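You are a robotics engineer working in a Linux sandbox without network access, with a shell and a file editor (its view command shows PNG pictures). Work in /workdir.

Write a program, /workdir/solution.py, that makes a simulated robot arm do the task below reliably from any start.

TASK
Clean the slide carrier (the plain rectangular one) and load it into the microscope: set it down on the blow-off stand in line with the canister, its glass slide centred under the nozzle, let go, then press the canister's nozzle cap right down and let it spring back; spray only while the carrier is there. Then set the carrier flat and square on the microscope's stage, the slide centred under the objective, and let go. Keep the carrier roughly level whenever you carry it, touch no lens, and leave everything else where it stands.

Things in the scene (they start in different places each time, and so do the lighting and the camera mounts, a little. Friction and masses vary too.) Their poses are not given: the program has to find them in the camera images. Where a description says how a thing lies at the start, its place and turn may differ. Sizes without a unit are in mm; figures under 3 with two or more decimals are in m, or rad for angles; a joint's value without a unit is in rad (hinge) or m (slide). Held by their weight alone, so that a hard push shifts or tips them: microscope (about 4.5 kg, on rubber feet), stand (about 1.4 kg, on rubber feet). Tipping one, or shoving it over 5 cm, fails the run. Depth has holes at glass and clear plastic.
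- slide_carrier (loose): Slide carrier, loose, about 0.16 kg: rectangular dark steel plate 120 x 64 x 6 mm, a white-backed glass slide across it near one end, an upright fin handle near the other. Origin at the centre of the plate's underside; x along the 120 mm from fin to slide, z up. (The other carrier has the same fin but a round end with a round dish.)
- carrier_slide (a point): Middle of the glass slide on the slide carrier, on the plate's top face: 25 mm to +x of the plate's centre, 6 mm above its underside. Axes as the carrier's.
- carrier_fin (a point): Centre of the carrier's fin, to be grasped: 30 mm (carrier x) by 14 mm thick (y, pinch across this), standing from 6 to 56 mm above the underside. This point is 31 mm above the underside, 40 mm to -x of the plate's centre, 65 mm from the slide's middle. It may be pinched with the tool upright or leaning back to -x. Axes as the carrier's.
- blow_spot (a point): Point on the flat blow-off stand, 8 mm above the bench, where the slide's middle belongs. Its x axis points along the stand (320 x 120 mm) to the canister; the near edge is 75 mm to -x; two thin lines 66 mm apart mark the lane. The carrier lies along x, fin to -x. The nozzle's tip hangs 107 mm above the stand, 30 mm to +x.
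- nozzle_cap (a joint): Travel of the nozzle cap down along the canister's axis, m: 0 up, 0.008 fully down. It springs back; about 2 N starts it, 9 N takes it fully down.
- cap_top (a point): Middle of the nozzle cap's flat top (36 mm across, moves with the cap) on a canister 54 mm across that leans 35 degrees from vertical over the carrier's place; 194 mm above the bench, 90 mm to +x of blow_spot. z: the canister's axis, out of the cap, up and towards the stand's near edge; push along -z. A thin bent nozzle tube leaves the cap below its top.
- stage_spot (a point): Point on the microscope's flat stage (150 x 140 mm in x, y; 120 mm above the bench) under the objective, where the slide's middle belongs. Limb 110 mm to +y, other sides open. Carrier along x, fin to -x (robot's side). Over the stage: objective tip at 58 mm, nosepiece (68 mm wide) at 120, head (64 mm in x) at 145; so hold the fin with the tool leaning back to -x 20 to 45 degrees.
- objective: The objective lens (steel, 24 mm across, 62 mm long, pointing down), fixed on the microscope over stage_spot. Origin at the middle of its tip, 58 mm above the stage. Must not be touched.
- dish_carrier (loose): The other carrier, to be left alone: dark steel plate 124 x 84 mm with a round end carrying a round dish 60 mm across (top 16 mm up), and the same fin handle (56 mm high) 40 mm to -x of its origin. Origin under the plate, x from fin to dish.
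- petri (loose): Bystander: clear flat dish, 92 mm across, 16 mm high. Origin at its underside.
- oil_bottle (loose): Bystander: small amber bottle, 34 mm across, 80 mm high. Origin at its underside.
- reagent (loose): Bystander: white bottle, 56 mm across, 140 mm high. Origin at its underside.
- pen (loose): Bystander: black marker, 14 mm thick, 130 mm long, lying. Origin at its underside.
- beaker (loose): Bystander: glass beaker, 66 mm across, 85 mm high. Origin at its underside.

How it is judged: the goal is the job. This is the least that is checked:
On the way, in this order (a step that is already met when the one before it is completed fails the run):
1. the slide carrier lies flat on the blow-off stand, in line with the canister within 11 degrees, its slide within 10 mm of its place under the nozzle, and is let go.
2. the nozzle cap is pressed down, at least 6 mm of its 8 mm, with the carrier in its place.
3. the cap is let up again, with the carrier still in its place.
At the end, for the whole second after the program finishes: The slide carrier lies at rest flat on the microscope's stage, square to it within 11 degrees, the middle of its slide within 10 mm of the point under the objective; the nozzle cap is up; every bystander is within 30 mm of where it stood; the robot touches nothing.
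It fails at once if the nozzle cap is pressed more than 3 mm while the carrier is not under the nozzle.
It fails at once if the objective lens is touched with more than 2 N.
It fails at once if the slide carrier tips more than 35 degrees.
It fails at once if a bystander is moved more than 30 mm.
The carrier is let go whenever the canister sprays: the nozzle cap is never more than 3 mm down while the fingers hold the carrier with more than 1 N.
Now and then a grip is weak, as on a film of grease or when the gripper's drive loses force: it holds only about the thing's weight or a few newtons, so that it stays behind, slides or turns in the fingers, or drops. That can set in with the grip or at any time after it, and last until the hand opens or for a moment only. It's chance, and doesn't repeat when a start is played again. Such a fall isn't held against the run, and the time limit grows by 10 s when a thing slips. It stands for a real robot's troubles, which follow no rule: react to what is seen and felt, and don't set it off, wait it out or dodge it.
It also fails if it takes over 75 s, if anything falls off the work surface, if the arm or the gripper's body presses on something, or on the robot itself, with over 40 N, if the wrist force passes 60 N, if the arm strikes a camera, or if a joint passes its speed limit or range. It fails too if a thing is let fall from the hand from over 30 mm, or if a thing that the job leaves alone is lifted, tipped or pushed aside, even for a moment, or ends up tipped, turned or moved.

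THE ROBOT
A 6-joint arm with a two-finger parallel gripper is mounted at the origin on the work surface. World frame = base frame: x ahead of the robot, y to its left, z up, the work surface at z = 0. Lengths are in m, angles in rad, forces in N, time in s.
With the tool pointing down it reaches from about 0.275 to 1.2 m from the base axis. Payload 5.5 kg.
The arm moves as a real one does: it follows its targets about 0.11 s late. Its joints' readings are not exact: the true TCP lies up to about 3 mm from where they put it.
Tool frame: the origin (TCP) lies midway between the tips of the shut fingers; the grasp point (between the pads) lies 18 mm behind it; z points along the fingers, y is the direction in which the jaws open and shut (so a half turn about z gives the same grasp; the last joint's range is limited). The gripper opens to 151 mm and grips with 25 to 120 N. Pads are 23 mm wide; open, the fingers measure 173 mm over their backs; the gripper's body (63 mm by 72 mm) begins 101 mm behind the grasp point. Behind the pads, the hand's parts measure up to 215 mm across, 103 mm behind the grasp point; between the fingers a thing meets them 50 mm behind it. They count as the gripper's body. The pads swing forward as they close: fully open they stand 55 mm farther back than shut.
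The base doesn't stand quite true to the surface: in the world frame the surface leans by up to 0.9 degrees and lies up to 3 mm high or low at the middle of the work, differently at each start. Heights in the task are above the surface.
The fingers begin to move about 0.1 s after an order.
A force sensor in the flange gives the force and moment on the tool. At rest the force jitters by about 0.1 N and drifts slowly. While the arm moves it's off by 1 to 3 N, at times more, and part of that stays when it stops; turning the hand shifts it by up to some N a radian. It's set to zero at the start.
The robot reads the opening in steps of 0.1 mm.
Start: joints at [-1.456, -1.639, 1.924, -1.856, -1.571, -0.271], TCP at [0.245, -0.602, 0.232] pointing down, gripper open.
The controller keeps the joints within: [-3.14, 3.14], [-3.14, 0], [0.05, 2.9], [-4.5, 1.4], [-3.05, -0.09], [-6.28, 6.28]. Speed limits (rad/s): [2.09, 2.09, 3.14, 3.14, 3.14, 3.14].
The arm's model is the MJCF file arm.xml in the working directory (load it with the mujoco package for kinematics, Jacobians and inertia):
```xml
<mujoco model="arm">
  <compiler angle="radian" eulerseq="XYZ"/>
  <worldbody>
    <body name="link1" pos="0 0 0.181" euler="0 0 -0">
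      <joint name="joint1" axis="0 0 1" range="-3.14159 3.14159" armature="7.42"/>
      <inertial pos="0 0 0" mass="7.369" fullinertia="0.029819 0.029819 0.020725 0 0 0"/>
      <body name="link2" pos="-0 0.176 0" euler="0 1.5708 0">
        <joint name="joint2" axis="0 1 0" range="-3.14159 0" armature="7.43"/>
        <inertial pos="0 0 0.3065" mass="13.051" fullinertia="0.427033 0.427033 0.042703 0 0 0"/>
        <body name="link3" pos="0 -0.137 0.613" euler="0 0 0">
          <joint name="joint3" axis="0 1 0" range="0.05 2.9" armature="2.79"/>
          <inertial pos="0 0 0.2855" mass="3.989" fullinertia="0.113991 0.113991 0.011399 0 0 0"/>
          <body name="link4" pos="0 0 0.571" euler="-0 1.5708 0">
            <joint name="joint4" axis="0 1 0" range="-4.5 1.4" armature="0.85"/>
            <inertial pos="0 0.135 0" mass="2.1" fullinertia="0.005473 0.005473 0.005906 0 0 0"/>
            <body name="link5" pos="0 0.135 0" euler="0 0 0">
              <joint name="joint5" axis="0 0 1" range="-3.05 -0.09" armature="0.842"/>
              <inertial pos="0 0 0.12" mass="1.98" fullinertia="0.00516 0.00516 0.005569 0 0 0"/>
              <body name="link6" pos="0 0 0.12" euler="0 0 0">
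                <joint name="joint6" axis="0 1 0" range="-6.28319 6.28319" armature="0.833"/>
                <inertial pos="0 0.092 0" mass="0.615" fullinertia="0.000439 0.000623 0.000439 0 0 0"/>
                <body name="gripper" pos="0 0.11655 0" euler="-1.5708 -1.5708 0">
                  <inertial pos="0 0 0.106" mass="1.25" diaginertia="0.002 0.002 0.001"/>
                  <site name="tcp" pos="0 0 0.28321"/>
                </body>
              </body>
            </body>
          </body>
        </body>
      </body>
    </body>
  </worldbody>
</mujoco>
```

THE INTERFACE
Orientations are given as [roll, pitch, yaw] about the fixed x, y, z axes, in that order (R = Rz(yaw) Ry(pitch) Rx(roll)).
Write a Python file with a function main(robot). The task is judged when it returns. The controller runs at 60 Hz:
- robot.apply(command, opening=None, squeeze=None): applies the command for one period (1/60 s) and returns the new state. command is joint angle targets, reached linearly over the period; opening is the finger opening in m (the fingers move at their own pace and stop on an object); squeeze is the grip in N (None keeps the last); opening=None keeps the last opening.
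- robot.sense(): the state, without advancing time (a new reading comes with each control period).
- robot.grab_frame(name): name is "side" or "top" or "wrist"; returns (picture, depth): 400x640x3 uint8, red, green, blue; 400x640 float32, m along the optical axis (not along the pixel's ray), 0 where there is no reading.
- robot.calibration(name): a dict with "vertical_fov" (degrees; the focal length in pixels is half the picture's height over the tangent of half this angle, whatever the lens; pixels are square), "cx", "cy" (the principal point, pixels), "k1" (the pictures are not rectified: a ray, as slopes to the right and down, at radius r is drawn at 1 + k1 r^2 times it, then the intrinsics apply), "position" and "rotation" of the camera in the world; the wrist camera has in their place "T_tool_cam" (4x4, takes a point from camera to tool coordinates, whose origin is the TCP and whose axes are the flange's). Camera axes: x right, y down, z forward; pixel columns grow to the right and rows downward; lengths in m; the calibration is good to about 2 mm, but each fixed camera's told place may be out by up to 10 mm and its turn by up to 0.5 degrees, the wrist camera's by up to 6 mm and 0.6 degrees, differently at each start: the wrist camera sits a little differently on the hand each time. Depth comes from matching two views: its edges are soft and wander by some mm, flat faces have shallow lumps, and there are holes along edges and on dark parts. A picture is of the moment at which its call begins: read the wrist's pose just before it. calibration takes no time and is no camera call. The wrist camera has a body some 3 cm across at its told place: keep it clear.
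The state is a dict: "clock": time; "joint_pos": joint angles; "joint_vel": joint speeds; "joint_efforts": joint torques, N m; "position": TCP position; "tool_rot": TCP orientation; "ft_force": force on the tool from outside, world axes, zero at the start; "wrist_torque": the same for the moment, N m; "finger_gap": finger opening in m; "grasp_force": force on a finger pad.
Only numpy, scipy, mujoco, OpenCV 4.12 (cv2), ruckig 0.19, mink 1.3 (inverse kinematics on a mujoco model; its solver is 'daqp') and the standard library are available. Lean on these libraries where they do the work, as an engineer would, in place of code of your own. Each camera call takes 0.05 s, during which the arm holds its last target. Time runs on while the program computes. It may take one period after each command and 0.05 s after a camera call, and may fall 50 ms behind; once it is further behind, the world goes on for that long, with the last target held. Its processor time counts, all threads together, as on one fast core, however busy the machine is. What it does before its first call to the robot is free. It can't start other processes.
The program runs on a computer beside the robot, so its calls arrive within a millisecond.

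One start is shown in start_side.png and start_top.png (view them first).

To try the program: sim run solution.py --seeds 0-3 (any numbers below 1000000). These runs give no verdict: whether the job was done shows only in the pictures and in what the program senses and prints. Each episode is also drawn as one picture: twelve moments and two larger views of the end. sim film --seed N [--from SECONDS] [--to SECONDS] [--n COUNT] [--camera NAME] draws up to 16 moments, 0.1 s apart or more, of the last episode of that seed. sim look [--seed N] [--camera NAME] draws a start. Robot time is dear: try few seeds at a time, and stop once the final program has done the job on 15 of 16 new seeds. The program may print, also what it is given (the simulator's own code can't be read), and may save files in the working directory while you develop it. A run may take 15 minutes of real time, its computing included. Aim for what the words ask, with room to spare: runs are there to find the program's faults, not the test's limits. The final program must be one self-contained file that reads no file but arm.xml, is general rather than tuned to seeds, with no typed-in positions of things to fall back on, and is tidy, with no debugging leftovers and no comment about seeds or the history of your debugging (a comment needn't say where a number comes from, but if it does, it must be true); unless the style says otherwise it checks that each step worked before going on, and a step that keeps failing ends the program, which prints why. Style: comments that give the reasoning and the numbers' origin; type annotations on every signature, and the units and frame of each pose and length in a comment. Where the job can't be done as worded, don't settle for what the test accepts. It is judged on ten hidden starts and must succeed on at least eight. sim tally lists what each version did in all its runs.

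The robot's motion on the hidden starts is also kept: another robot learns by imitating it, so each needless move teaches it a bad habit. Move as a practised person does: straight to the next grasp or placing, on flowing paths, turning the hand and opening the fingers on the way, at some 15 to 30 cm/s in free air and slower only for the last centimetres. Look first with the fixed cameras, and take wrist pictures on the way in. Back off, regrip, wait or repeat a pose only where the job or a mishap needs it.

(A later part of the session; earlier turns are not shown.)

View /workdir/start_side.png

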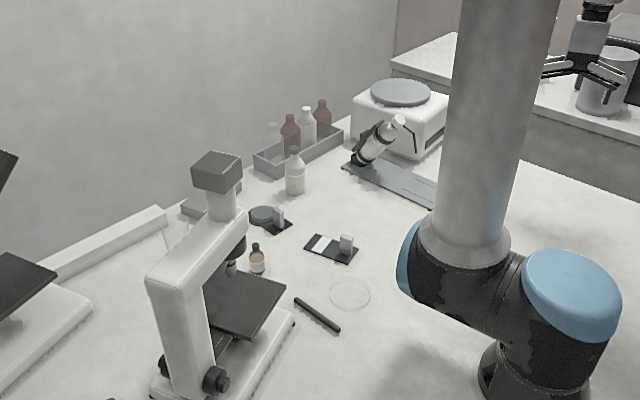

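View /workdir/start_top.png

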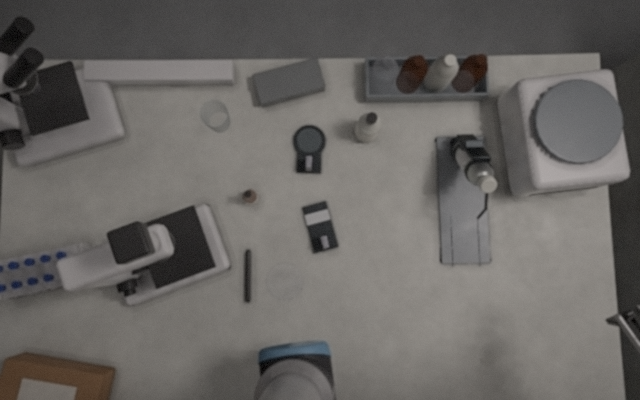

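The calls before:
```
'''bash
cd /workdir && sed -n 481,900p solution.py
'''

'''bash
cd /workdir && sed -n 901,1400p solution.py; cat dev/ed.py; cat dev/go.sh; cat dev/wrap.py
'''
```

```text
            error = points[:, 2] - terms @ plane
        return rpy_frame(np.array([0, 0, plane[2]]), np.array([plane[1], -plane[0], 0]))

    def lying(self, xy: Array, height: float, yaw: float) -> Array:
        """World frame of a thing at xy (m), `height` (m) above the bench and level with it."""
        return self.bench @ frame((xy[0], xy[1], height), yaw)

    @staticmethod
    def best(name: str, view: View, shape: Shape, starts: list[Array]) -> Array:
        """The start (world frame) that fits the shape best, refined."""
        fits = [view.fit(shape, start, start, ROUGH * [1, 1, 0.2, 0.1, 0.1, 2])
                for start in starts]
        fits = [fit for fit in fits if fit.coverage > 0.35]   # over 0.5 if right, under 0.3 if not
        if not fits:
            raise Failure(f"the top camera does not show the {name}")
        return max(fits, key=lambda fit: fit.coverage).pose

    def find_stage(self) -> Array:
        """The stage's world frame: it lies under the camera box, whence the head runs to the limb."""
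        head = self.points[np.abs(self.heights - HEAD_HEIGHT) < 0.010][:, :2]
        view, starts = self.view.relief(self.bench @ frame((0, 0, STAGE_HEIGHT)), keep=1.0), []
        for box in blobs(np.abs(self.heights - BOX_HEIGHT) < 0.012, 200):
            centre = self.points[box][:, :2].mean(0)
            arm = head[np.abs(np.linalg.norm(head - centre, axis=1) - 0.12) < 0.05] - centre
            if len(arm) > 200:
                guess = self.lying(centre, STAGE_HEIGHT, np.arctan2(-arm[:, 0].mean(), arm[:, 1].mean()))
                starts.append(view.search(STAGE, turned(guess, np.arange(-4, 5) * 0.04), 0.02))
        return self.best("microscope", view, STAGE, starts)

    def find_stand(self) -> Array:
        """The stand's world frame: its canister is some 0.2 m tall and leans down the lane."""
        view, starts = self.view.relief(self.bench, keep=1.0), []
        for blob in blobs(self.heights > 0.06, 300):
            xy, heights = self.points[blob][:, :2], self.heights[blob]
            top = np.percentile(heights, 99)
            if abs(top - 0.2) < 0.025:
                cap = np.median(xy[heights > top - 0.015], axis=0)
                axis = np.median(xy[heights < top - 0.05], axis=0) - cap
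                axis /= np.linalg.norm(axis)
                guess = self.lying(cap - CAP_TOP[0] * axis, STAND_HEIGHT, np.arctan2(axis[1], axis[0]))
                starts.append(view.search(STAND, turned(guess, np.arange(-12, 13) * 0.03), 0.05))
        return self.best("blow-off stand", view, STAND, starts)

    def find_carrier(self) -> Array:
        """The carrier's world frame: its slide is one of the holes in the depth."""
        starts = []
        for centre, sides, angle, _ in self.holes():
            if 0.04 < max(sides) < 0.09 and 0.012 < min(sides) < 0.045:
                guess = self.lying(centre, 0.0, angle + (np.pi / 2 if sides[0] > sides[1] else 0))
                angles = np.add.outer([0, np.pi], np.arange(-2, 3) * 0.07).ravel()
                starts.append(self.view.search(CARRIER, turned(guess, angles), 0.015))
        return self.best("slide carrier", self.view, CARRIER, starts)

    def holes(self) -> list[tuple[Array, tuple[float, float], float, Array]]:
        """Patches of glass on the bench: the centre (world xy, m), sides (m) and heading (rad) of
        the rectangle around each, and its points (world, m)."""
        holes = []
        for blob in blobs(cv2.morphologyEx((~self.valid).astype(np.uint8), cv2.MORPH_OPEN,
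                                           np.ones((4, 4), np.uint8)), 60):
            points = self.view.on_plane(PIXELS[blob], self.bench)
            centre, sides, angle = cv2.minAreaRect(points[:, :2].astype(np.float32))
            holes.append((np.array(centre), sides, np.radians(angle), points))
        return holes

    def obstacles(self, carrier: Array, stand: Array, stage: Array) -> Array:
        """What a carried thing must clear: rows of world x, y and height above the bench (m).
        The arguments are the world frames that this survey found."""
        # 6 mm is clear of the depth's lumps, yet catches the thin pen, which reads too low.
        raised = cv2.medianBlur(self.heights.astype(np.float32), 3) > 0.006
        found = [np.c_[self.points[raised][:, :2], self.heights[raised]]]
        for _, sides, _, points in self.holes():
            # Glass gives no depth. A filled round hole is a dish, 16 mm high; any other could be
            # the 85 mm beaker, whose floor shows through it.
            area = len(points) * (self.view.camera[2, 3] / self.view.lens.focal) ** 2
            dish = min(sides) > 0.05 and area > 0.88 * np.pi / 4 * max(sides) ** 2
            if min(sides) > 0.02:
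                found.append(np.c_[points[:, :2], np.full(len(points), 0.016 if dish else 0.085)])
        rows = np.vstack(found)[::2]
        # The routes go round the canister and under the microscope's head, so neither counts here.
        at_stage = within(to_local(stage, rows), (-0.11, 0.11), 0.12)
        rows[at_stage, 2] = np.minimum(rows[at_stage, 2], STAGE_HEIGHT)
        rows[within(to_local(stand, rows), STAND_X, STAND_HALF_WIDTH, 0.008), 2] = STAND_HEIGHT
        plate = to_parent(stand, grid(np.linspace(*STAND_X, 33), np.linspace(-0.06, 0.06, 13), 0.0))
        rows = np.vstack([rows, plate * [1, 1, 0] + [0, 0, STAND_HEIGHT]])
        # The robot shows too: its base, and its hand, which is above anything on the route.
        robot = (np.hypot(rows[:, 0], rows[:, 1]) < 0.27) | (rows[:, 2] > 0.16)
        return rows[~robot & ~within(to_local(carrier, rows), PLATE_X, PLATE_HALF_WIDTH, 0.008)]


def within(points: Array, x: tuple[float, float], half_width: float, margin: float = 0.0) -> Array:
    """Which points lie over a rectangle centred on their frame's x axis, grown by a margin (m)."""
    return ((points[:, 0] > x[0] - margin) & (points[:, 0] < x[1] + margin)
            & (np.abs(points[:, 1]) < half_width + margin))


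# ---------------------------------------------------------------------------------------- motion

MODEL = mujoco.MjModel.from_xml_path("arm.xml")
PERIOD = 1 / 60       # s
JOINT_SPEED = 0.6 * np.array([2.09, 2.09, 3.14, 3.14, 3.14, 3.14])   # rad/s, 60 % of the limits
TURN_SPEED = 0.9      # rad/s
FAST, CARRY, NEAR = 0.28, 0.24, 0.10   # m/s: empty in free air, loaded, the last centimetres
TOUCH = 0.012         # m/s into contact: the arm's 0.11 s lag then adds little over 1 mm
FORCE_LIMIT = 45.0    # N: well over pressing the cap plus the sensor's drift, under the 60 N allowed
SMOOTHING = 30        # periods over which speed and direction change


def hand_frame(pose: Array) -> Array:
    """World frame of a hand pose."""
    return frame(pose[:3], pose[3], pose[4])


def hand_pose(hand: Array) -> Array:
    """Hand pose of a world frame, dropping its slight roll."""
    return np.r_[hand[:3, 3], yaw_of(hand), lean_of(hand)]


class Arm:
    """Smooth motion along a route that may change under way.

    A lead point runs along the route's straight legs. The joint targets are a sliding average of
    its joint angles, which rounds every corner and every change of speed, and never overshoots.
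    """

    def __init__(self, robot: Any) -> None:
        self.robot = robot
        self.state = robot.sense()
        self.model = mink.Configuration(MODEL, self.state["joint_pos"])
        self.task = mink.FrameTask("tcp", "site", position_cost=1.0, orientation_cost=0.5)
        self.limits = [mink.ConfigurationLimit(MODEL)]
        self.weights = np.hanning(SMOOTHING + 2)[1:-1] / np.hanning(SMOOTHING + 2).sum()
        self.forces: deque[Array] = deque([self.state["ft_force"]], maxlen=10)   # world axes, N
        self.opening: float | None = None   # m
        self.squeeze: float | None = None   # N
        # Each leg: a function giving its goal (a hand pose) from the latest estimates, and its speed.
        self.route: deque[tuple[Callable[[], Array], float]] = deque()
        self.lead = hand_pose(self.hand)
        self.trail = deque([self.model.q] * SMOOTHING, maxlen=SMOOTHING)

    @property
    def hand(self) -> Array:
        """The hand's measured frame in the world."""
        return rpy_frame(self.state["position"], self.state["tool_rot"]) @ HAND_IN_TCP

    @property
    def resting(self) -> bool:
        """Whether the route is done and the joints have all but stopped (rad, rad/s)."""
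        return bool(not self.route and np.abs(self.trail[-1] - self.trail[2]).max() < 1e-4
                    and np.abs(self.state["joint_vel"]).max() < 0.008)

    def distance(self, pose: Array) -> float:
        """From the measured grasp point to a hand pose's, m."""
        return float(np.linalg.norm(self.hand[:3, 3] - pose[:3]))

    def force(self, periods: int) -> Array:
        """Force on the hand (world axes, N), averaged over the last periods."""
        return np.mean(list(self.forces)[-periods:], axis=0)

    def add(self, goal: Callable[[], Array] | Array, speed: float) -> None:
        """Append a leg to a hand pose, or to wherever a function puts it, at `speed` m/s."""
        self.route.append((goal if callable(goal) else lambda: goal, speed))

    def stop(self) -> None:
        """Hold the measured position at once; for slow moves that have met something."""
        self.route.clear()
        self.lead = hand_pose(self.hand)
        self.model.update(self.state["joint_pos"])
        self.trail.extend([self.model.q] * SMOOTHING)

    def brake(self) -> None:
        """Drop the route and slow to a halt within a few centimetres, still on it."""
        self.route.clear()
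        # The targets are at the trail's middle; forgetting what lies well beyond avoids overshoot.
        for age in range(1, 12):
            self.trail[-age] = self.trail[-12]
        self.model.update(self.trail[-1])
        tcp = self.model.get_transform_frame_to_world("tcp", "site").as_matrix()
        self.lead = hand_pose(tcp @ HAND_IN_TCP)

    def solve(self, pose: Array) -> Array:
        """Joint angles for a hand pose near the last one solved."""
        self.task.set_target(mink.SE3.from_matrix(hand_frame(pose) @ TCP_IN_HAND))
        for _ in range(6):
            velocity = mink.solve_ik(self.model, [self.task], 1.0, "daqp", 1e-7, limits=self.limits)
            self.model.integrate_inplace(velocity, 1.0)
            if np.abs(self.task.compute_error(self.model)).max() < 1e-4:
                return self.model.q
        raise Failure(f"the hand pose {np.round(pose, 3)} is out of reach")

    def wrist_points(self, poses: Array) -> Array:
        """World points (m) along the middle of the wrist's housings, for a series of hand poses
        that starts near the lead point. Nothing moves."""
        points = []
        for pose in poses:
            self.solve(pose)
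            joints = np.array([self.model.data.body(name).xpos
                               for name in ("link4", "link5", "link6", "gripper")])
            points.append(np.linspace(joints[:-1], joints[1:], 5).reshape(-1, 3))
        self.model.update(self.trail[-1])
        return np.vstack(points)

    def advance(self) -> Array:
        """Move the lead point on by one period and return the smoothed joint targets."""
        joints = self.trail[-1]
        left = PERIOD
        while self.route and left > 1e-6:
            goal, speed = self.route[0]
            gap = goal() - self.lead
            needs = max(np.linalg.norm(gap[:3]) / speed, np.abs(gap[3:]).max() / TURN_SPEED, 1e-9)
            share, takes = min(left / needs, 1.0), min(left, needs)
            change = self.solve(self.lead + share * gap) - joints
            # Close to the base the joints must turn fast for little travel: slow down there.
            takes = max(takes, np.abs(change / JOINT_SPEED).max())
            part = min(left / takes, 1.0)
            self.lead, joints, left = self.lead + part * share * gap, joints + part * change, left - takes
            if part * share > 1 - 1e-9:
                self.route.popleft()
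        self.trail.append(joints)
        return self.weights @ np.array(self.trail)

    def send(self, joints: Array) -> None:
        """Command joint angles (rad) and the fingers for one period."""
        self.state = self.robot.apply(joints, self.opening, self.squeeze)
        self.forces.append(self.state["ft_force"])
        if np.linalg.norm(self.force(2)) > FORCE_LIMIT:
            self.robot.apply(self.state["joint_pos"])
            raise Failure("the hand has run into something")

    def run(self, until: Callable[[], Any], limit: float = 10.0) -> bool:
        """Follow the route until a condition holds (True) or `limit` s have passed (False)."""
        deadline = self.state["clock"] + limit
        while not until():
            if self.state["clock"] >= deadline:
                return False
            self.send(self.advance())
        return True

    def snap(self) -> tuple[tuple[Array, Array], Array]:
        """A wrist picture taken on the move, and the hand's world frame at that moment."""
        # The call holds one target for four periods; the middle of the four disturbs least.
        self.send(np.mean([self.advance() for _ in range(4)], axis=0))
        self.state = self.robot.sense()
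        return self.robot.grab_frame("wrist"), self.hand


# ---------------------------------------------------------------------------------------- routes

WRIST_BEHIND_GRASP = 0.382   # m along the hand, from arm.xml: 0.11655 + 0.28321 - 0.018
# Distances of the wrist from the base axis, m. At 0.174 (the offsets in arm.xml) the arm is
# singular and folds onto its own shoulder. The first two leave the wrist some 30 mm off the
# shoulder, with the hand at the bench and at the stage's height; the last is the bare minimum.
WRIST_RADIUS, HIGH_WRIST_RADIUS, LEAST_WRIST_RADIUS = 0.265, 0.235, 0.205
WRIST_THICKNESS = 0.055      # m from the middle of its housings to their skin
CLEARANCE = 0.022            # m under and beside the carrier; leaves 29 mm below the objective


def wrist_radius(pose: Array) -> float:
    """Distance (m) of the wrist from the base axis at a hand pose."""
    return float(np.hypot(*to_parent(hand_frame(pose), (0, 0, WRIST_BEHIND_GRASP))[:2]))


def bowed_out(track: Array, lean: float, least: Array | float) -> Array:
    """Rows of the carrier's world x, y (m) and yaw (rad), moved away from the base as far as needed
    to keep the wrist of a hand leaning by `lean` (rad) at least `least` m from its axis."""
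    heading = np.c_[np.cos(track[:, 2]), np.sin(track[:, 2])]
    wrist = track[:, :2] - (WRIST_BEHIND_GRASP * np.sin(lean) - FIN_X) * heading
    stretch = np.maximum(least / np.linalg.norm(wrist, axis=1) - 1, 0)
    return np.c_[track[:, :2] + wrist * stretch[:, None], track[:, 2]]


def ground_track(start: Array, target: Place) -> Array:
    """Rows of the carrier's world x, y (m) and yaw (rad), some 15 mm apart, from the world frame
    `start` to the target: straight, unless that would pass beyond the target's gate."""
    corners = [start[:2, 3], target.pose[:2, 3]]
    (x, y, _), (gate_x, gate_y) = to_local(target.pose, start[:3, 3]), target.gate
    if abs(y) > gate_y and x / abs(y) > gate_x / gate_y:
        corners.insert(1, to_parent(target.pose, (gate_x, np.sign(y) * gate_y, 0))[:2])
    run = np.r_[0, np.cumsum(np.linalg.norm(np.diff(corners, axis=0), axis=1))]
    steps = np.linspace(0, run[-1], 2 + int(run[-1] / 0.015))
    # The turn is done 40 mm before the end, so that the carrier comes in square.
    yaws = np.interp(steps, [0, max(run[-1] - 0.04, run[-1] / 2)],
                     [yaw_of(start), yaw_of(target.pose)])
    return np.column_stack([np.interp(steps, run, axis) for axis in np.transpose(corners)] + [yaws])


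def tallest(obstacles: Array, row: Array, margin: float) -> float:
    """Height above the bench (m) of the tallest obstacle within `margin` m of a carrier whose
    world x, y (m) and yaw (rad) are `row`."""
    local = to_local(frame((row[0], row[1], 0), row[2]), obstacles)
    heights = obstacles[within(local, PLATE_X, PLATE_HALF_WIDTH, margin), 2]
    return float(np.sort(heights)[-3]) if len(heights) > 2 else 0.0   # two strays don't count


def arch(heights: Array) -> Array:
    """The lowest profile without a dip that stays above evenly spaced heights (m)."""
    profile, here = heights.copy(), 0
    while here < len(heights) - 1:
        steps = 1 + np.argmax((heights[here + 1:] - heights[here]) / np.arange(1, len(heights) - here))
        profile[here:here + steps + 1] = np.linspace(heights[here], heights[here + steps], steps + 1)
        here += steps
    return profile


# ------------------------------------------------------------------------------------------- job

GRIP_HEIGHT = 0.036    # m up the fin: the leaning fingertips' low corner stays 8 mm off the plate
GRIP_FORCE = 50.0      # N
OPENING = 0.042        # m: 14 mm to spare on each side of the fin
OVER_FIN = 0.075       # m above the grip, where the fingertips clear the fin's top by over 30 mm
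OVER_THINGS = 0.045    # m for the grasp point, which leaves the fingertips 24 mm
# Leans in order of preference. Leaning lets the wrist camera see ahead, but takes room behind.
BENCH_LEANS = np.radians([20, 15, 10, 5, 0])
# The wrist camera's body stays 38 mm (30 degrees) to 14 mm (24) in front of the microscope's box.
STAGE_LEANS = np.radians(np.arange(30, 23.9, -0.5))
PLACE_TOLERANCE = (0.005, np.radians(5))   # m and rad: under half of what the task allows
TRIES = 4


class Job:
    """The task, step by step."""

    def __init__(self, robot: Any) -> None:
        top, wrist = robot.calibration("top"), robot.calibration("wrist")
        top_lens, self.lens = Lens(top), Lens(wrist)
        survey = Survey(View(robot.grab_frame("top"), top_lens,
                             rpy_frame(top["position"], top["rotation"])))
        self.carrier = Thing(survey.find_carrier(), ROUGH, CARRIER_CUES)
        # The gates keep hand and plate 30 mm or more from the canister, and the wrist camera in
        # front of the microscope's head, which also leaves it little room ahead.
        self.stand = Place(survey.find_stand(), ROUGH, STAND_CUES, "blow-off stand", STAND_HEIGHT,
                           gate=(0.035, 0.085), room_ahead=0.045)
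        self.stage = Place(survey.find_stage(), ROUGH, STAGE_CUES, "microscope's stage", STAGE_HEIGHT,
                           gate=(-0.005, 0.075), room_ahead=0.004)
        self.obstacles = survey.obstacles(self.carrier.pose, self.stand.pose, self.stage.pose)
        self.bench = survey.bench                                   # world frame
        self.mount = wrist_mount(View(robot.grab_frame("wrist"), self.lens,
                                      TCP_IN_HAND @ wrist["T_tool_cam"]))   # camera in the hand
        self.arm = Arm(robot)
        # The carrier's frame in the hand's: as last seen, and as it was when the fingers closed.
        self.held = self.gripped = np.eye(4)

    # ---- seeing and reckoning

    def look(self) -> View:
        """A wrist view, taken without stopping."""
        shot, hand = self.arm.snap()
        return View(shot, self.lens, hand @ self.mount)

    def in_view(self, points: Array) -> bool:
        """Whether world points (m) fall well inside the wrist camera's picture now."""
        return bool(in_picture(self.lens.project(to_local(self.arm.hand @ self.mount, points)), 20).all())

    def over_bench(self, row: Array, height: float) -> Array:
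        """Level world frame at world x, y (m) and yaw (rad), `height` m above the bench."""
        below = to_local(self.bench, (row[0], row[1], 0.0))[2]
        return frame((row[0], row[1], height - below), row[2])

    def skyline(self, start: Array, end: Array) -> float:
        """World z (m) of the tallest obstacle on the way between two hand poses."""
        rows = np.linspace(start, end, 2 + int(np.linalg.norm((end - start)[:2]) / 0.04))[:, [0, 1, 3]]
        rows[:, :2] -= FIN_X * np.c_[np.cos(rows[:, 2]), np.sin(rows[:, 2])]
        return max(self.over_bench(row, tallest(self.obstacles, row, CLEARANCE))[2, 3] for row in rows)

    def at_fin(self, lean: float, above: float = 0.0) -> Array:
        """Hand pose that grips the fin, or stands `above` m higher. It leans by at least `lean`
        (rad) both now and once a carrier that lies tilted has been brought level."""
        carrier = self.carrier.pose
        return np.r_[to_parent(carrier, (FIN_X, 0, GRIP_HEIGHT)) + [0, 0, above],
                     yaw_of(carrier), lean + max(lean_of(carrier), 0.0)]

    def holding_at(self, carrier: Array, above: float = 0.0) -> Array:
        """Hand pose that puts the held carrier at a world frame, or `above` m higher."""
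        pose = hand_pose(carrier @ np.linalg.inv(self.held))
        pose[:3] += carrier[:3, 3] + [0, 0, above] - to_parent(hand_frame(pose), self.held[:3, 3])
        return pose

    def stage_lean(self) -> float:
        """The lean (rad) for gripping a carrier bound for the stage: the most that the arm, folded
        up near its base, has room for. High up on the stage it always has room."""
        on_stage = to_local(self.bench, self.carrier.pose[:3, 3])[2] > STAGE_HEIGHT / 2
        return float(next((lean for lean in STAGE_LEANS
                           if on_stage or wrist_radius(self.at_fin(lean)) > WRIST_RADIUS), STAGE_LEANS[-1]))

    def lies_on(self, target: Place) -> bool:
        """Whether the carrier was last seen flat, square and centred on the target."""
        error = np.linalg.inv(target.pose) @ self.carrier.pose
        return bool(np.linalg.norm(error[:3, 3]) < PLACE_TOLERANCE[0]
                    and Rotation.from_matrix(error[:3, :3]).magnitude() < PLACE_TOLERANCE[1])

    # ---- fetching the carrier

    def way_out(self, lean: float) -> tuple[Array, Array]:
        """Hand poses from the start to the carrier: past the stand's near end, and over the fin."""
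        lead, over = self.arm.lead, self.at_fin(lean, OVER_FIN)
        start, end = to_local(self.stand.pose, [lead[:3], over[:3]])
        # Until 75 mm past the lane, stay 50 mm short of the blow spot and so 80 mm from the nozzle.
        share = min((0.075 - start[1]) / (end[1] - start[1]), 0.9)
        passing = np.minimum(start + share * (end - start), [-0.05, np.inf, np.inf])
        via = np.r_[to_parent(self.stand.pose, passing), (lead + share * (over - lead))[3:]]
        over[2] = max(over[2], self.skyline(via, over) + OVER_THINGS)
        via[2] = max(via[2], over[2], self.skyline(lead, via) + OVER_THINGS)
        return via, over

    def bench_lean(self) -> float:
        """The lean (rad) for the first grip. A carrier that lies beyond the microscope needs a more
        upright hand, or the wrist would sweep the microscope's top."""
        rooms = []
        for lean in BENCH_LEANS:
            via, over = self.way_out(lean)
            poses = np.vstack([np.linspace(self.arm.lead, via, 5), np.linspace(via, over, 6)])
            poses = np.vstack([poses, poses[::-1][:4] - [0, 0, OVER_FIN, 0, 0]])   # and back, low
            points = to_local(self.stage.pose, self.arm.wrist_points(poses))
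            outside = np.abs(points[:, None] - MICROSCOPE_TOP[:, 0]) - MICROSCOPE_TOP[:, 1]
            rooms.append(np.linalg.norm(np.maximum(outside, 0), axis=2).min() - WRIST_THICKNESS)
            if rooms[-1] > 0.035:   # m
                return float(lean)
        if max(rooms) < 0:
            raise Failure("the microscope leaves the wrist no room to reach the carrier")
        return float(BENCH_LEANS[np.argmax(rooms)])
```

```text
    def set_out(self, lean: float) -> None:
        """Head for a point over the fin with a lean (rad), measuring stand and carrier on the way."""
        arm, stand = self.arm, self.stand
        arm.opening = OPENING
        via, over = self.way_out(lean)
        above = over[2] - self.at_fin(lean)[2]
        arm.add(via, FAST)
        arm.add(partial(self.at_fin, lean, above), FAST)

        # The stand's near edge shows now; with the carrier over it, the hand hides most of it.
        arm.run(lambda: to_local(stand.pose, arm.hand[:3, 3])[1] > -0.10)
        stand.update(self.look())

        surveyed = self.carrier.pose
        nose = to_parent(surveyed, grid((-0.013, PLATE_X[1]), (-0.032, 0.032), PLATE_TOP))
        arm.run(lambda: arm.resting or (arm.distance(over) < 0.12 and self.in_view(nose)))
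        if not self.carrier.update(self.look()):
            arm.run(lambda: arm.resting)
            self.find_carrier()
        # The top camera's error is much the same all over the bench.
        shift = frame(self.carrier.pose[:3, 3] - surveyed[:3, 3])
        self.obstacles[:, :2] += shift[:2, 3]
        self.bench = shift @ self.bench
        for place in (self.stand, self.stage):
            if place.sigma is ROUGH:
                place.pose, place.sigma = shift @ place.pose, ALIGNED

    def find_carrier(self) -> None:
        """Search the bench and the stage below the hand for a carrier that isn't where expected."""
        arm = self.arm
        row = np.r_[self.carrier.pose[:2, 3], yaw_of(self.carrier.pose)]
        # Up to 75 degrees either way; the slide alone would not tell a half turn.
        guesses = [turned(self.over_bench(row, height), angles) for height in (0.004, STAGE_HEIGHT)
                   for angles in np.split(np.arange(-10, 11) * 0.13, 3)]
        for _ in range(TRIES):
            view = self.look()
            if self.carrier.update(view):
                return
            if found := find_slide(view, guesses, 0.11):
                self.carrier = found
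                return
            # From farther back, the hand and the microscope's head hide less.
            back = hand_pose(hand_frame(arm.lead) @ frame((0, 0, 0.045)))
            arm.add(back if wrist_radius(back) > HIGH_WRIST_RADIUS else arm.lead + [0, 0, 0.045, 0, 0],
                    FAST)
            arm.run(lambda: arm.resting)
        raise Failure("the wrist camera does not show the carrier")

    def go_back(self, lean: float) -> None:
        """Route the open hand to the fin again, from wherever a mishap has left it."""
        arm, grip = self.arm, self.at_fin(lean)
        _, aside, _ = to_local(self.carrier.pose, arm.hand[:3, 3])
        if arm.distance(grip) < 0.06 and abs(aside) < 0.007 and abs(grip[3] - arm.lead[3]) < 0.15:
            return   # the fin is still in line with the open jaws
        height = max(arm.lead[2], grip[2] + OVER_FIN, self.skyline(arm.lead, grip) + OVER_THINGS)
        for pose in (arm.lead, grip):
            arm.add(np.r_[pose[:2], height, pose[3:]], FAST)

    def grip(self, lean: float) -> None:
        """Come down on the fin and close on it, leaning by `lean` (rad)."""
        arm = self.arm
        if wrist_radius(self.at_fin(lean)) < LEAST_WRIST_RADIUS:
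            raise Failure("the carrier lies too near the robot's base")
        if arm.route or arm.distance(self.at_fin(lean)) > 0.06:
            # Straight down: coming along the leaning hand would take the wrist nearer the base.
            for above, speed in ((0.06, FAST), (0.03, 0.18), (0.0, NEAR)):   # m, m/s
                arm.add(partial(self.at_fin, lean, above), speed)
            arm.run(lambda: arm.distance(self.at_fin(lean)) < 0.085)
            self.carrier.update(self.look())
        pose = self.at_fin(lean)
        arm.add(pose, NEAR)
        # The fingers start 0.1 s after the order, by when the last 3 mm are made up.
        arm.run(lambda: arm.distance(pose) < 0.003 and abs(lean_of(arm.hand) - pose[4]) < 0.01)
        arm.opening, arm.squeeze = 0.0, GRIP_FORCE
        arm.run(lambda: arm.state["grasp_force"] > 0.8 * GRIP_FORCE, 0.8)
        self.held = self.gripped = np.linalg.inv(arm.hand) @ self.carrier.pose
        if not self.has_fin():
            raise Slip

    # ---- carrying

    def has_fin(self) -> bool:
        """Whether the fingers' gap is the fin's; the pads give by up to 4 mm."""
        return bool(-0.007 < self.arm.state["finger_gap"] - FIN_THICKNESS < 0.004)

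    def firm(self) -> bool:
        """Whether the grip feels sound; it then reads within some 10 % of the force ordered."""
        return self.has_fin() and self.arm.state["grasp_force"] > 0.7 * GRIP_FORCE

    def move_holding(self, until: Callable[[], Any]) -> None:
        """Follow the route until a condition holds or it ends, feeling the grip all the while."""
        self.arm.run(lambda: until() or self.arm.resting or not self.firm())
        if not self.firm():
            raise Slip

    def see_held(self, view: View) -> None:
        """Measure the carrier's frame in the hand; if it is hidden, the last measure stands."""
        hand = view.camera @ np.linalg.inv(self.mount)
        seen = Thing(hand @ self.held, HANDLED, (SLIDE,))
        if not seen.update(view):
            # Between flat pads it can only slide, or swing nose down about them.
            swung = [[hand @ frame((0, 0, 0), 0.0, -angle) @ self.gripped]
                     for angle in np.radians([0, 12, 24, 36, 48])]
            seen = find_slide(view, swung, 0.02)
        if seen:
            self.held = np.linalg.inv(hand) @ seen.pose

    def check_held(self, view: View) -> None:
        """A greasy grip keeps its force, so only the camera shows the carrier moving in it."""
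        self.see_held(view)
        now, then = np.linalg.inv(self.held), np.linalg.inv(self.gripped)   # hand in carrier frame
        # A firm grip is measured to about 1.5 mm and 1 degree.
        if (np.linalg.norm((now - then)[[0, 2], 3]) > 0.005
                or abs(lean_of(now) - lean_of(then)) > np.radians(5)):
            raise Slip

    def carry(self, target: Place) -> None:
        """Lift the carrier and take it, level and no higher than need be, to just over the target."""
        arm, start = self.arm, self.carrier.pose
        track = ground_track(start, target)
        least = [min(wrist_radius(pose), HIGH_WRIST_RADIUS if pose[2] > STAGE_HEIGHT else WRIST_RADIUS)
                 for pose in (arm.lead, self.holding_at(target.pose))]
        track = bowed_out(track, arm.lead[4], np.linspace(*least, len(track)))
        last = len(track) - 1
        # At the ends the carrier moves straight up or down, so what stands beside it is no threat.
        ground = np.array([tallest(self.obstacles, row, min(CLEARANCE, 0.004 + 0.006 * min(k, last - k)))
                           for k, row in enumerate(track)])
        ground[0], ground[-1] = max(ground[0], to_local(self.bench, start[:3, 3])[2]), target.height
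        heights = arch(np.maximum(ground, STAND_HEIGHT) + CLEARANCE)
        planned = self.over_bench(track[-1], target.height)[:3, 3]

        def waypoint(k: int) -> Array:
            """Hand pose at row k; what is learnt of the target bends the route more and more."""
            pose = self.over_bench(track[k], heights[k])
            pose[:3, 3] += k / last * (target.pose[:3, 3] - planned)
            return self.holding_at(pose)

        for k in range(last + 1):
            arm.add(partial(waypoint, k), NEAR if k == 0 else 0.15 if k > last - 3 else CARRY)
        arm.add(lambda: self.holding_at(target.pose, 0.004 if target.pinned else CLEARANCE), 0.06)

        lifted = arm.hand[2, 3] + 0.010
        self.move_holding(lambda: arm.hand[2, 3] > lifted)
        self.check_held(self.look())
        for to_go in (0.32, 0.15, 0.04):   # m: mid-way, with the whole target in view, and over it
            if arm.distance(self.holding_at(target.pose)) > to_go:
                self.move_holding(lambda: arm.distance(self.holding_at(target.pose)) < to_go)
                view = self.look()
                if to_go < 0.2:
                    target.update(view)
                self.check_held(view)
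        for _ in range(TRIES):
            if target.pinned:
                return
            self.move_holding(lambda: False)
            target.update(self.look())
        raise Failure(f"the wrist camera does not show the {target.name}")

    def lower(self, rest: Array, speed: float) -> None:
        """Route the hand down to the pose `rest`, at `speed` (m/s) until the last 4 mm."""
        self.arm.add(np.r_[rest[:2], min(rest[2] + 0.004, self.arm.lead[2]), rest[3:]], speed)
        # A weak grip passes no force on; the move then ends with the fingertips short of the plate.
        self.arm.add(rest - [0, 0, 0.005, 0, 0], TOUCH)

    def borne(self, rest: Array, early_force: float) -> Callable[[], bool]:
        """A test of whether the surface bears the carrier, as expected at the hand pose `rest`.
        That takes 4 N more than now, just over the sensor's error, or `early_force` (N) higher up."""
        arm = self.arm
        free = arm.force(5)[2]
        return lambda: arm.force(2)[2] - free > (4.0 if arm.hand[2, 3] < rest[2] + 0.004 else early_force)

    def set_down(self, target: Place) -> None:
        """Set the carrier, which is on its way down, on the target."""
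        rest = self.holding_at(target.pose)
        self.lower(rest, 0.06)
        self.move_holding(lambda: self.arm.hand[2, 3] < rest[2] + 0.012)
        self.move_holding(self.borne(rest, 8.0))
        self.arm.stop()

    # ---- after a slip

    def support(self, row: Array) -> tuple[Array, float] | None:
        """If the carrier can lie at world x, y (m) and yaw (rad): its world frame there, and the
        room (m) that the hand has ahead."""
        for place in (self.stand, self.stage):
            x, y, _ = to_local(place.pose, (row[0], row[1], place.pose[2, 3]))
            if place.pinned and -0.02 < x < 0.005 and abs(y) < 0.03:   # m: well on it, and not far in
                return frame((row[0], row[1], place.pose[2, 3]), row[2]), place.room_ahead
        # The plate needs 15 mm all round; the open hand, from 70 mm up, needs 40 mm.
        if tallest(self.obstacles, row, 0.015) == 0.0 and tallest(self.obstacles, row, 0.04) < 0.07:
            return self.over_bench(row, 0.0), self.stand.room_ahead
        return None

    def nearest_rest(self, view: View) -> tuple[Array, float]:
        """The nearest support for the held carrier: a clear patch below it, or else the stand, the
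        stage or the place where it was picked up."""
        here = self.arm.hand @ self.held
        rows = grid(*[np.arange(-3, 4) * 0.03] * 2, 0.0) + np.r_[here[:2, 3], yaw_of(here)]
        rows = bowed_out(rows, self.arm.lead[4], WRIST_RADIUS - 0.01)
        options = [(self.carrier.pose, self.stage.room_ahead)]
        options += [(place.pose, place.room_ahead) for place in (self.stand, self.stage) if place.pinned]
        for row in sorted(rows, key=lambda row: np.linalg.norm(row[:2] - here[:2, 3])):
            if found := self.support(row):
                # Its height is read beside the carrier, which the stage's samples do.
                spot = found[0].copy()
                spot[2, 3] = view.settle(STAGE, spot)[2, 3]
                options.append((spot, found[1]))
                break
        return min(options, key=lambda option: np.linalg.norm(option[0][:3, 3] - here[:3, 3]))

    def laying(self, spot: Array, room: float, share: float, above: float) -> Array:
        """Hand pose with the drooping carrier's nose `above` m over its place at the world frame
        `spot`, and a share of its droop left. As the share goes to 0 it pivots on its nose and need
        not scrape, as far as the hand's `room` ahead (m) allows."""
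        lean = self.arm.lead[4]
        x, _, z = np.linalg.inv(self.held)[:3, 3]   # grasp point, carrier frame
        droop = share * max(-lean_of(self.held) - lean, 0.0)
        nose = to_parent(frame((0, 0, 0), 0.0, -droop), (PLATE_X[1] - x, 0, -z))   # from the grasp
        position = (min(PLATE_X[1] - nose[0], x + room), 0, max(above - nose[2], GRIP_HEIGHT - 0.002))
        return np.r_[to_parent(spot, position), yaw_of(spot), lean]

    def halt_and_see(self) -> View | None:
        """Let the hand come to rest, then measure the carrier in it. None if the carrier has left
        the fingers or something already bears it."""
        arm = self.arm
        free = arm.force(10)[2]
        arm.run(lambda: arm.resting or not self.has_fin() or arm.force(2)[2] - free > 10.0)
        if not arm.resting or not self.has_fin():
            arm.brake()
            return None
        view = self.look()
        self.see_held(view)
        return view

    def put_down(self) -> Array:
        """Get a slipping carrier onto a surface. Returns the world frame near which to look for it.

        It may slide on and then be gripped hard again, and would meet the surface sooner than
        expected; so the last of the way is slow, and planned from a picture taken at rest.
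        """
        arm = self.arm
        arm.brake()

        def below() -> Array:
            """Level world frame at the place where the carrier was last seen."""
            here = arm.hand @ self.held
            return frame(here[:3, 3], yaw_of(here))

        # Within 12 mm of its surface, a sliding carrier is down before the fingers have opened.
        found = self.support(np.r_[below()[:2, 3], yaw_of(below())])
        for spot in [self.carrier.pose] + ([found[0]] if found else []):
            if np.linalg.norm(below()[:3, 3] - spot[:3, 3]) < 0.012:
                return spot
        if not (view := self.halt_and_see()):
            return below()

        spot, room = self.nearest_rest(view)
        hover = self.laying(spot, room, 1.0, 0.012)
        hover[2] = max(hover[2], spot[2, 3] + 0.070)   # m: clear even if only the fin's top is held
        if np.linalg.norm((hover - arm.lead)[:2]) > 0.015:
            # Something may stand between: cross with the nose 12 mm over it.
            across = self.laying(spot, room, 1.0, self.skyline(arm.lead, hover) - spot[2, 3] + 0.012)
            for pose in (arm.lead, hover):
                arm.add(np.r_[pose[:2], max(arm.lead[2], hover[2], across[2]), pose[3:]], CARRY)
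        if arm.route or arm.lead[2] > hover[2]:
            arm.add(hover, CARRY)
            if not self.halt_and_see():
                return below()

        rest = self.laying(spot, room, 0.0, 0.0)
        if arm.lead[2] > rest[2] + 0.002:   # m; any less and it lies there already
            for share in (1.0, 0.75, 0.5, 0.25):
                pose = self.laying(spot, room, share, 0.004)
                arm.add(np.r_[pose[:2], min(pose[2], arm.lead[2]), pose[3:]], 0.025)
            self.lower(rest, 0.025)
            borne = self.borne(rest, 12.0)   # turning the fin back between the pads takes about 5 N
            arm.run(lambda: arm.resting or borne() or not self.has_fin())
            arm.stop()
        return spot

    # ---- a whole move

    def let_go(self, expected: Array) -> None:
        """Open the fingers and see where, near a world frame, the carrier has come to rest."""
        arm = self.arm
        self.carrier = Thing(expected, HANDLED, CARRIER_CUES)
        arm.opening = OPENING
        arm.run(lambda: arm.state["finger_gap"] > FIN_THICKNESS + 0.010 and arm.resting, 1.0)
        if (arm.hand @ self.held)[2, 3] > expected[2, 3] + 0.005:
            arm.run(lambda: False, 0.3)   # s: it was not yet flat, and has to come to rest
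        self.find_carrier()

    def deliver(self, target: Place, lean: Callable[[], float]) -> None:
        """Move the carrier onto the target, let go and start to withdraw. `lean` gives the lean
        (rad) to grip with; the route already leads to a point over the fin."""
        for _ in range(TRIES):
            try:
                self.grip(lean())
                self.carry(target)
                self.set_down(target)
                expected = self.arm.hand @ self.held
            except Slip:
                print(f"The carrier slipped on its way to the {target.name}; taking a fresh grip.")
                expected = self.put_down()
            self.let_go(expected)
            if target.pinned and self.lies_on(target):
                self.arm.add(self.arm.lead + [0, 0, 0.055, 0, 0], 0.18)   # fingertips over the fin
                return
            self.go_back(lean())
        raise Failure(f"the carrier is not in its place on the {target.name} after {TRIES} tries")

    # ---- spraying

    def see_cap(self, cap: Array) -> Array | None:
        """Middle of the cap's top (m) in `cap`, the world frame where it is expected."""
        view = self.look()
        across = np.arange(-28, 29) * 0.001   # m: the cap's 18 mm radius and 10 mm to spare
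        points, valid = view.lift(view.project(to_parent(cap, grid(across, across, 0.0))))
        points = to_local(cap, points[valid])
        core = points[(np.hypot(points[:, 0], points[:, 1]) < 0.012) & (np.abs(points[:, 2]) < 0.014)]
        if len(core) < 200:   # of some 450
            return None
        height = np.median(core[:, 2])
        return np.r_[points[np.abs(points[:, 2] - height) < 0.002, :2].mean(0), height]

    def check_cap_up(self, cap: Array, via: Array, within_height: float) -> Array:
        """The cap's world frame, once seen no more than `within_height` m below the frame `cap`.
        If it isn't at first sight, the hand goes to the pose `via` for a better look."""
        for _ in range(TRIES):
            seen = self.see_cap(cap)
            if seen is not None and seen[2] > -within_height:
                return cap @ frame(seen)
            self.arm.brake()
            self.arm.add(via, NEAR)
            self.arm.run(lambda: self.arm.resting)
        raise Failure("the nozzle cap is not seen standing up")

    def spray(self) -> None:
        """Press the cap right down with the shut fingertips, along its axis, and let it up again."""
        arm = self.arm
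        cap = self.stand.pose @ frame(CAP_TOP, 0.0, CAP_LEAN)   # world frame

        def off_cap(distance: float) -> Array:
            """Hand pose with the fingertips `distance` m off the raised cap."""
            return hand_pose(cap @ frame((0, 0, GRASP_BEHIND_TCP + distance)))

        # Stand frame. The nozzle tube's bend, measured at x 0.04 and z 0.165, passes 30 mm below.
        via = hand_pose(self.stand.pose @ frame((0.005, 0, 0.22), 0.0, CAP_LEAN))
        arm.add(via, FAST)
        arm.add(lambda: off_cap(0.03), 0.2)
        arm.run(lambda: to_local(self.carrier.pose, arm.hand[:3, 3])[2] > 0.085)   # clear of the fin
        arm.opening = 0.0
        arm.run(lambda: arm.distance(off_cap(0)) < 0.11)
        cap = self.check_cap_up(cap, via, 0.007)
        arm.add(off_cap(0.03), 0.2)

        for _ in range(TRIES):
            arm.add(off_cap(0.003), NEAR)
            arm.add(off_cap(-CAP_TRAVEL - 0.007), TOUCH)
            arm.run(lambda: arm.distance(off_cap(0)) < 0.007)
            free = arm.force(5)
            # The spring takes 9 N at most, so 12 N means that the cap is against its stop.
            arm.run(lambda: (arm.force(2) - free) @ cap[:3, 2] > 12 or arm.resting)
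            depth = GRASP_BEHIND_TCP - to_local(cap, arm.hand[:3, 3])[2]
            stopped = not arm.resting
            arm.stop()
            arm.add(off_cap(0.03), NEAR)
            if stopped and depth > CAP_TRAVEL - 0.004:   # 4 mm for the errors of camera and arm
                break
        else:
            raise Failure("the nozzle cap does not go right down")

        over_fin = self.at_fin(self.stage_lean(), OVER_FIN)
        arm.add(via, 0.2)
        arm.add(over_fin, FAST)
        arm.run(lambda: arm.distance(off_cap(0)) > 0.04)
        arm.opening = OPENING
        arm.run(lambda: arm.distance(off_cap(0)) > 0.08)
        self.check_cap_up(cap, via, 0.003)
        arm.add(over_fin, FAST)

    def run(self) -> None:
        """The whole job."""
        lean = self.bench_lean()
        self.set_out(lean)
        self.deliver(self.stand, lambda: lean)
        self.spray()
        self.deliver(self.stage, self.stage_lean)
        self.arm.run(lambda: self.arm.resting)


def main(robot: Any) -> None:
    """Do the job, or say why it stopped."""
    try:
        Job(robot).run()
    except Failure as failure:
        print(f"Stopped: {failure}.")
    else:
        print("The carrier is cleaned and lies under the objective.")
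s=open('/workdir/solution.py').read()
def rep(a,b):
    global s
    assert s.count(a)==1,(s.count(a),a)
    s=s.replace(a,b)
def span(a,b,new):
    global s
    i=s.index(a); j=s.index(b,i); s=s[:i]+new+s[j:]
def save(): open('/workdir/solution.py','w').write(s)
#!/bin/bash
cd /workdir; mv data/r_* data/old/ 2>/dev/null
sim run $1 --seeds $2 > dev/last.txt; grep -v -E "drawn|printed" dev/last.txt | sed 's/(forces smoothed.*limit)//'
for k in $(grep -o 'key [0-9._-]*' dev/last.txt | cut -c5-); do echo "== $k"; grep -E "${3:-raised|upd.*False|let_go|see_cap|bench_lean|put_down}" data/r_$k.txt | cut -c1-140; done
import sys,pickle,time,traceback,importlib.util,numpy as np
spec=importlib.util.spec_from_file_location('solution','/workdir/solution.py'); S=importlib.util.module_from_spec(spec); sys.modules['solution']=S; spec.loader.exec_module(S)
def sh(p): return np.r_[p[:3,3]*1000,np.degrees([S.yaw_of(p),S.lean_of(p)])].round(1).tolist()
class Rec:
    def __init__(s,r): s.r=r; s.log=[]; s.fr=[]; s.t=0; s.ev=[]; s.hook=None
    def apply(s,q,o=None,z=None):
        if s.hook: q,o,z=s.hook(s,q,o,z)
        st=s.r.apply(q,o,z); s.t=st['clock']; s.log.append((np.array(q),o,st)); return st
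    def sense(s): return s.r.sense()
    def calibration(s,n): return s.r.calibration(n)
    def grab_frame(s,n):
        st=s.r.sense(); f=s.r.grab_frame(n); s.fr.append((n,st,f)); return f
def run(robot,hook=None):
    R=Rec(robot); R.hook=hook; jobs=[]
    def note(*a): R.ev.append(f'{R.t:5.2f} '+' '.join(map(str,a)))
    R.note=note
    ou=S.Thing.update; of=S.View.fit; last=[]
    def fit(v,*a):
        r=of(v,*a); last.append((round(r.agreement,2),round(r.coverage,2))); return r
    S.View.fit=fit
    def upd(t,v):
        last.clear(); ok=ou(t,v); note('  upd',getattr(t,'name','carrier')[:7],ok,sh(t.pose),last,t.pinned); return ok
    S.Thing.update=upd
    for n,f in list(vars(S.Job).items()):
        if callable(f) and n not in('look','in_view','by_stand','at_fin','holding_at','over_bench','skyline','has_fin','stage_lean','move_holding','way_out','lower','firm','support','laying','borne','check_held'):
            def w(self,*a,_f=f,_n=n,**k):
                if _n=='__init__': jobs.append(self); R.job=self
                R.phase=_n
                try: r=_f(self,*a,**k)
                except Exception as e: note(_n,'raised',repr(e)); raise
                note(_n,'->',np.round(r*1000,1) if isinstance(r,np.ndarray) and r.ndim==1 else r if isinstance(r,(bool,float,type(None))) else '', 'held',sh(np.linalg.inv(self.held)) if hasattr(self,'held') else '', 'err '+str(sh(np.linalg.inv(self.stand.pose if np.linalg.norm(self.stand.pose[:3,3]-self.carrier.pose[:3,3])<.1 else self.stage.pose)@self.carrier.pose)) if _n=='let_go' else '', getattr(self,'pressed','') if _n=='spray' else '')
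                return r
            setattr(S.Job,n,w)
    try: S.main(R)
    except BaseException: traceback.print_exc(file=sys.stdout)
    cal={n:robot.calibration(n) for n in('top','side','wrist')}; key=f"{cal['top']['position'][0]:.4f}_{-cal['top']['position'][1]:.4f}"
    J=jobs[0]
    pickle.dump(dict(log=R.log,fr=R.fr,cal=cal,ev=R.ev,J={k:(v.pose if isinstance(v,S.Thing) else v) for k,v in vars(J).items() if isinstance(v,(np.ndarray,S.Thing))}),open(f'/workdir/data/r_{key}.pkl','wb'))
    open(f'/workdir/data/r_{key}.txt','w').write('\n'.join(R.ev)+'\n'); print('key',key,'end',round(R.t,1))
def main(robot): run(robot)
```

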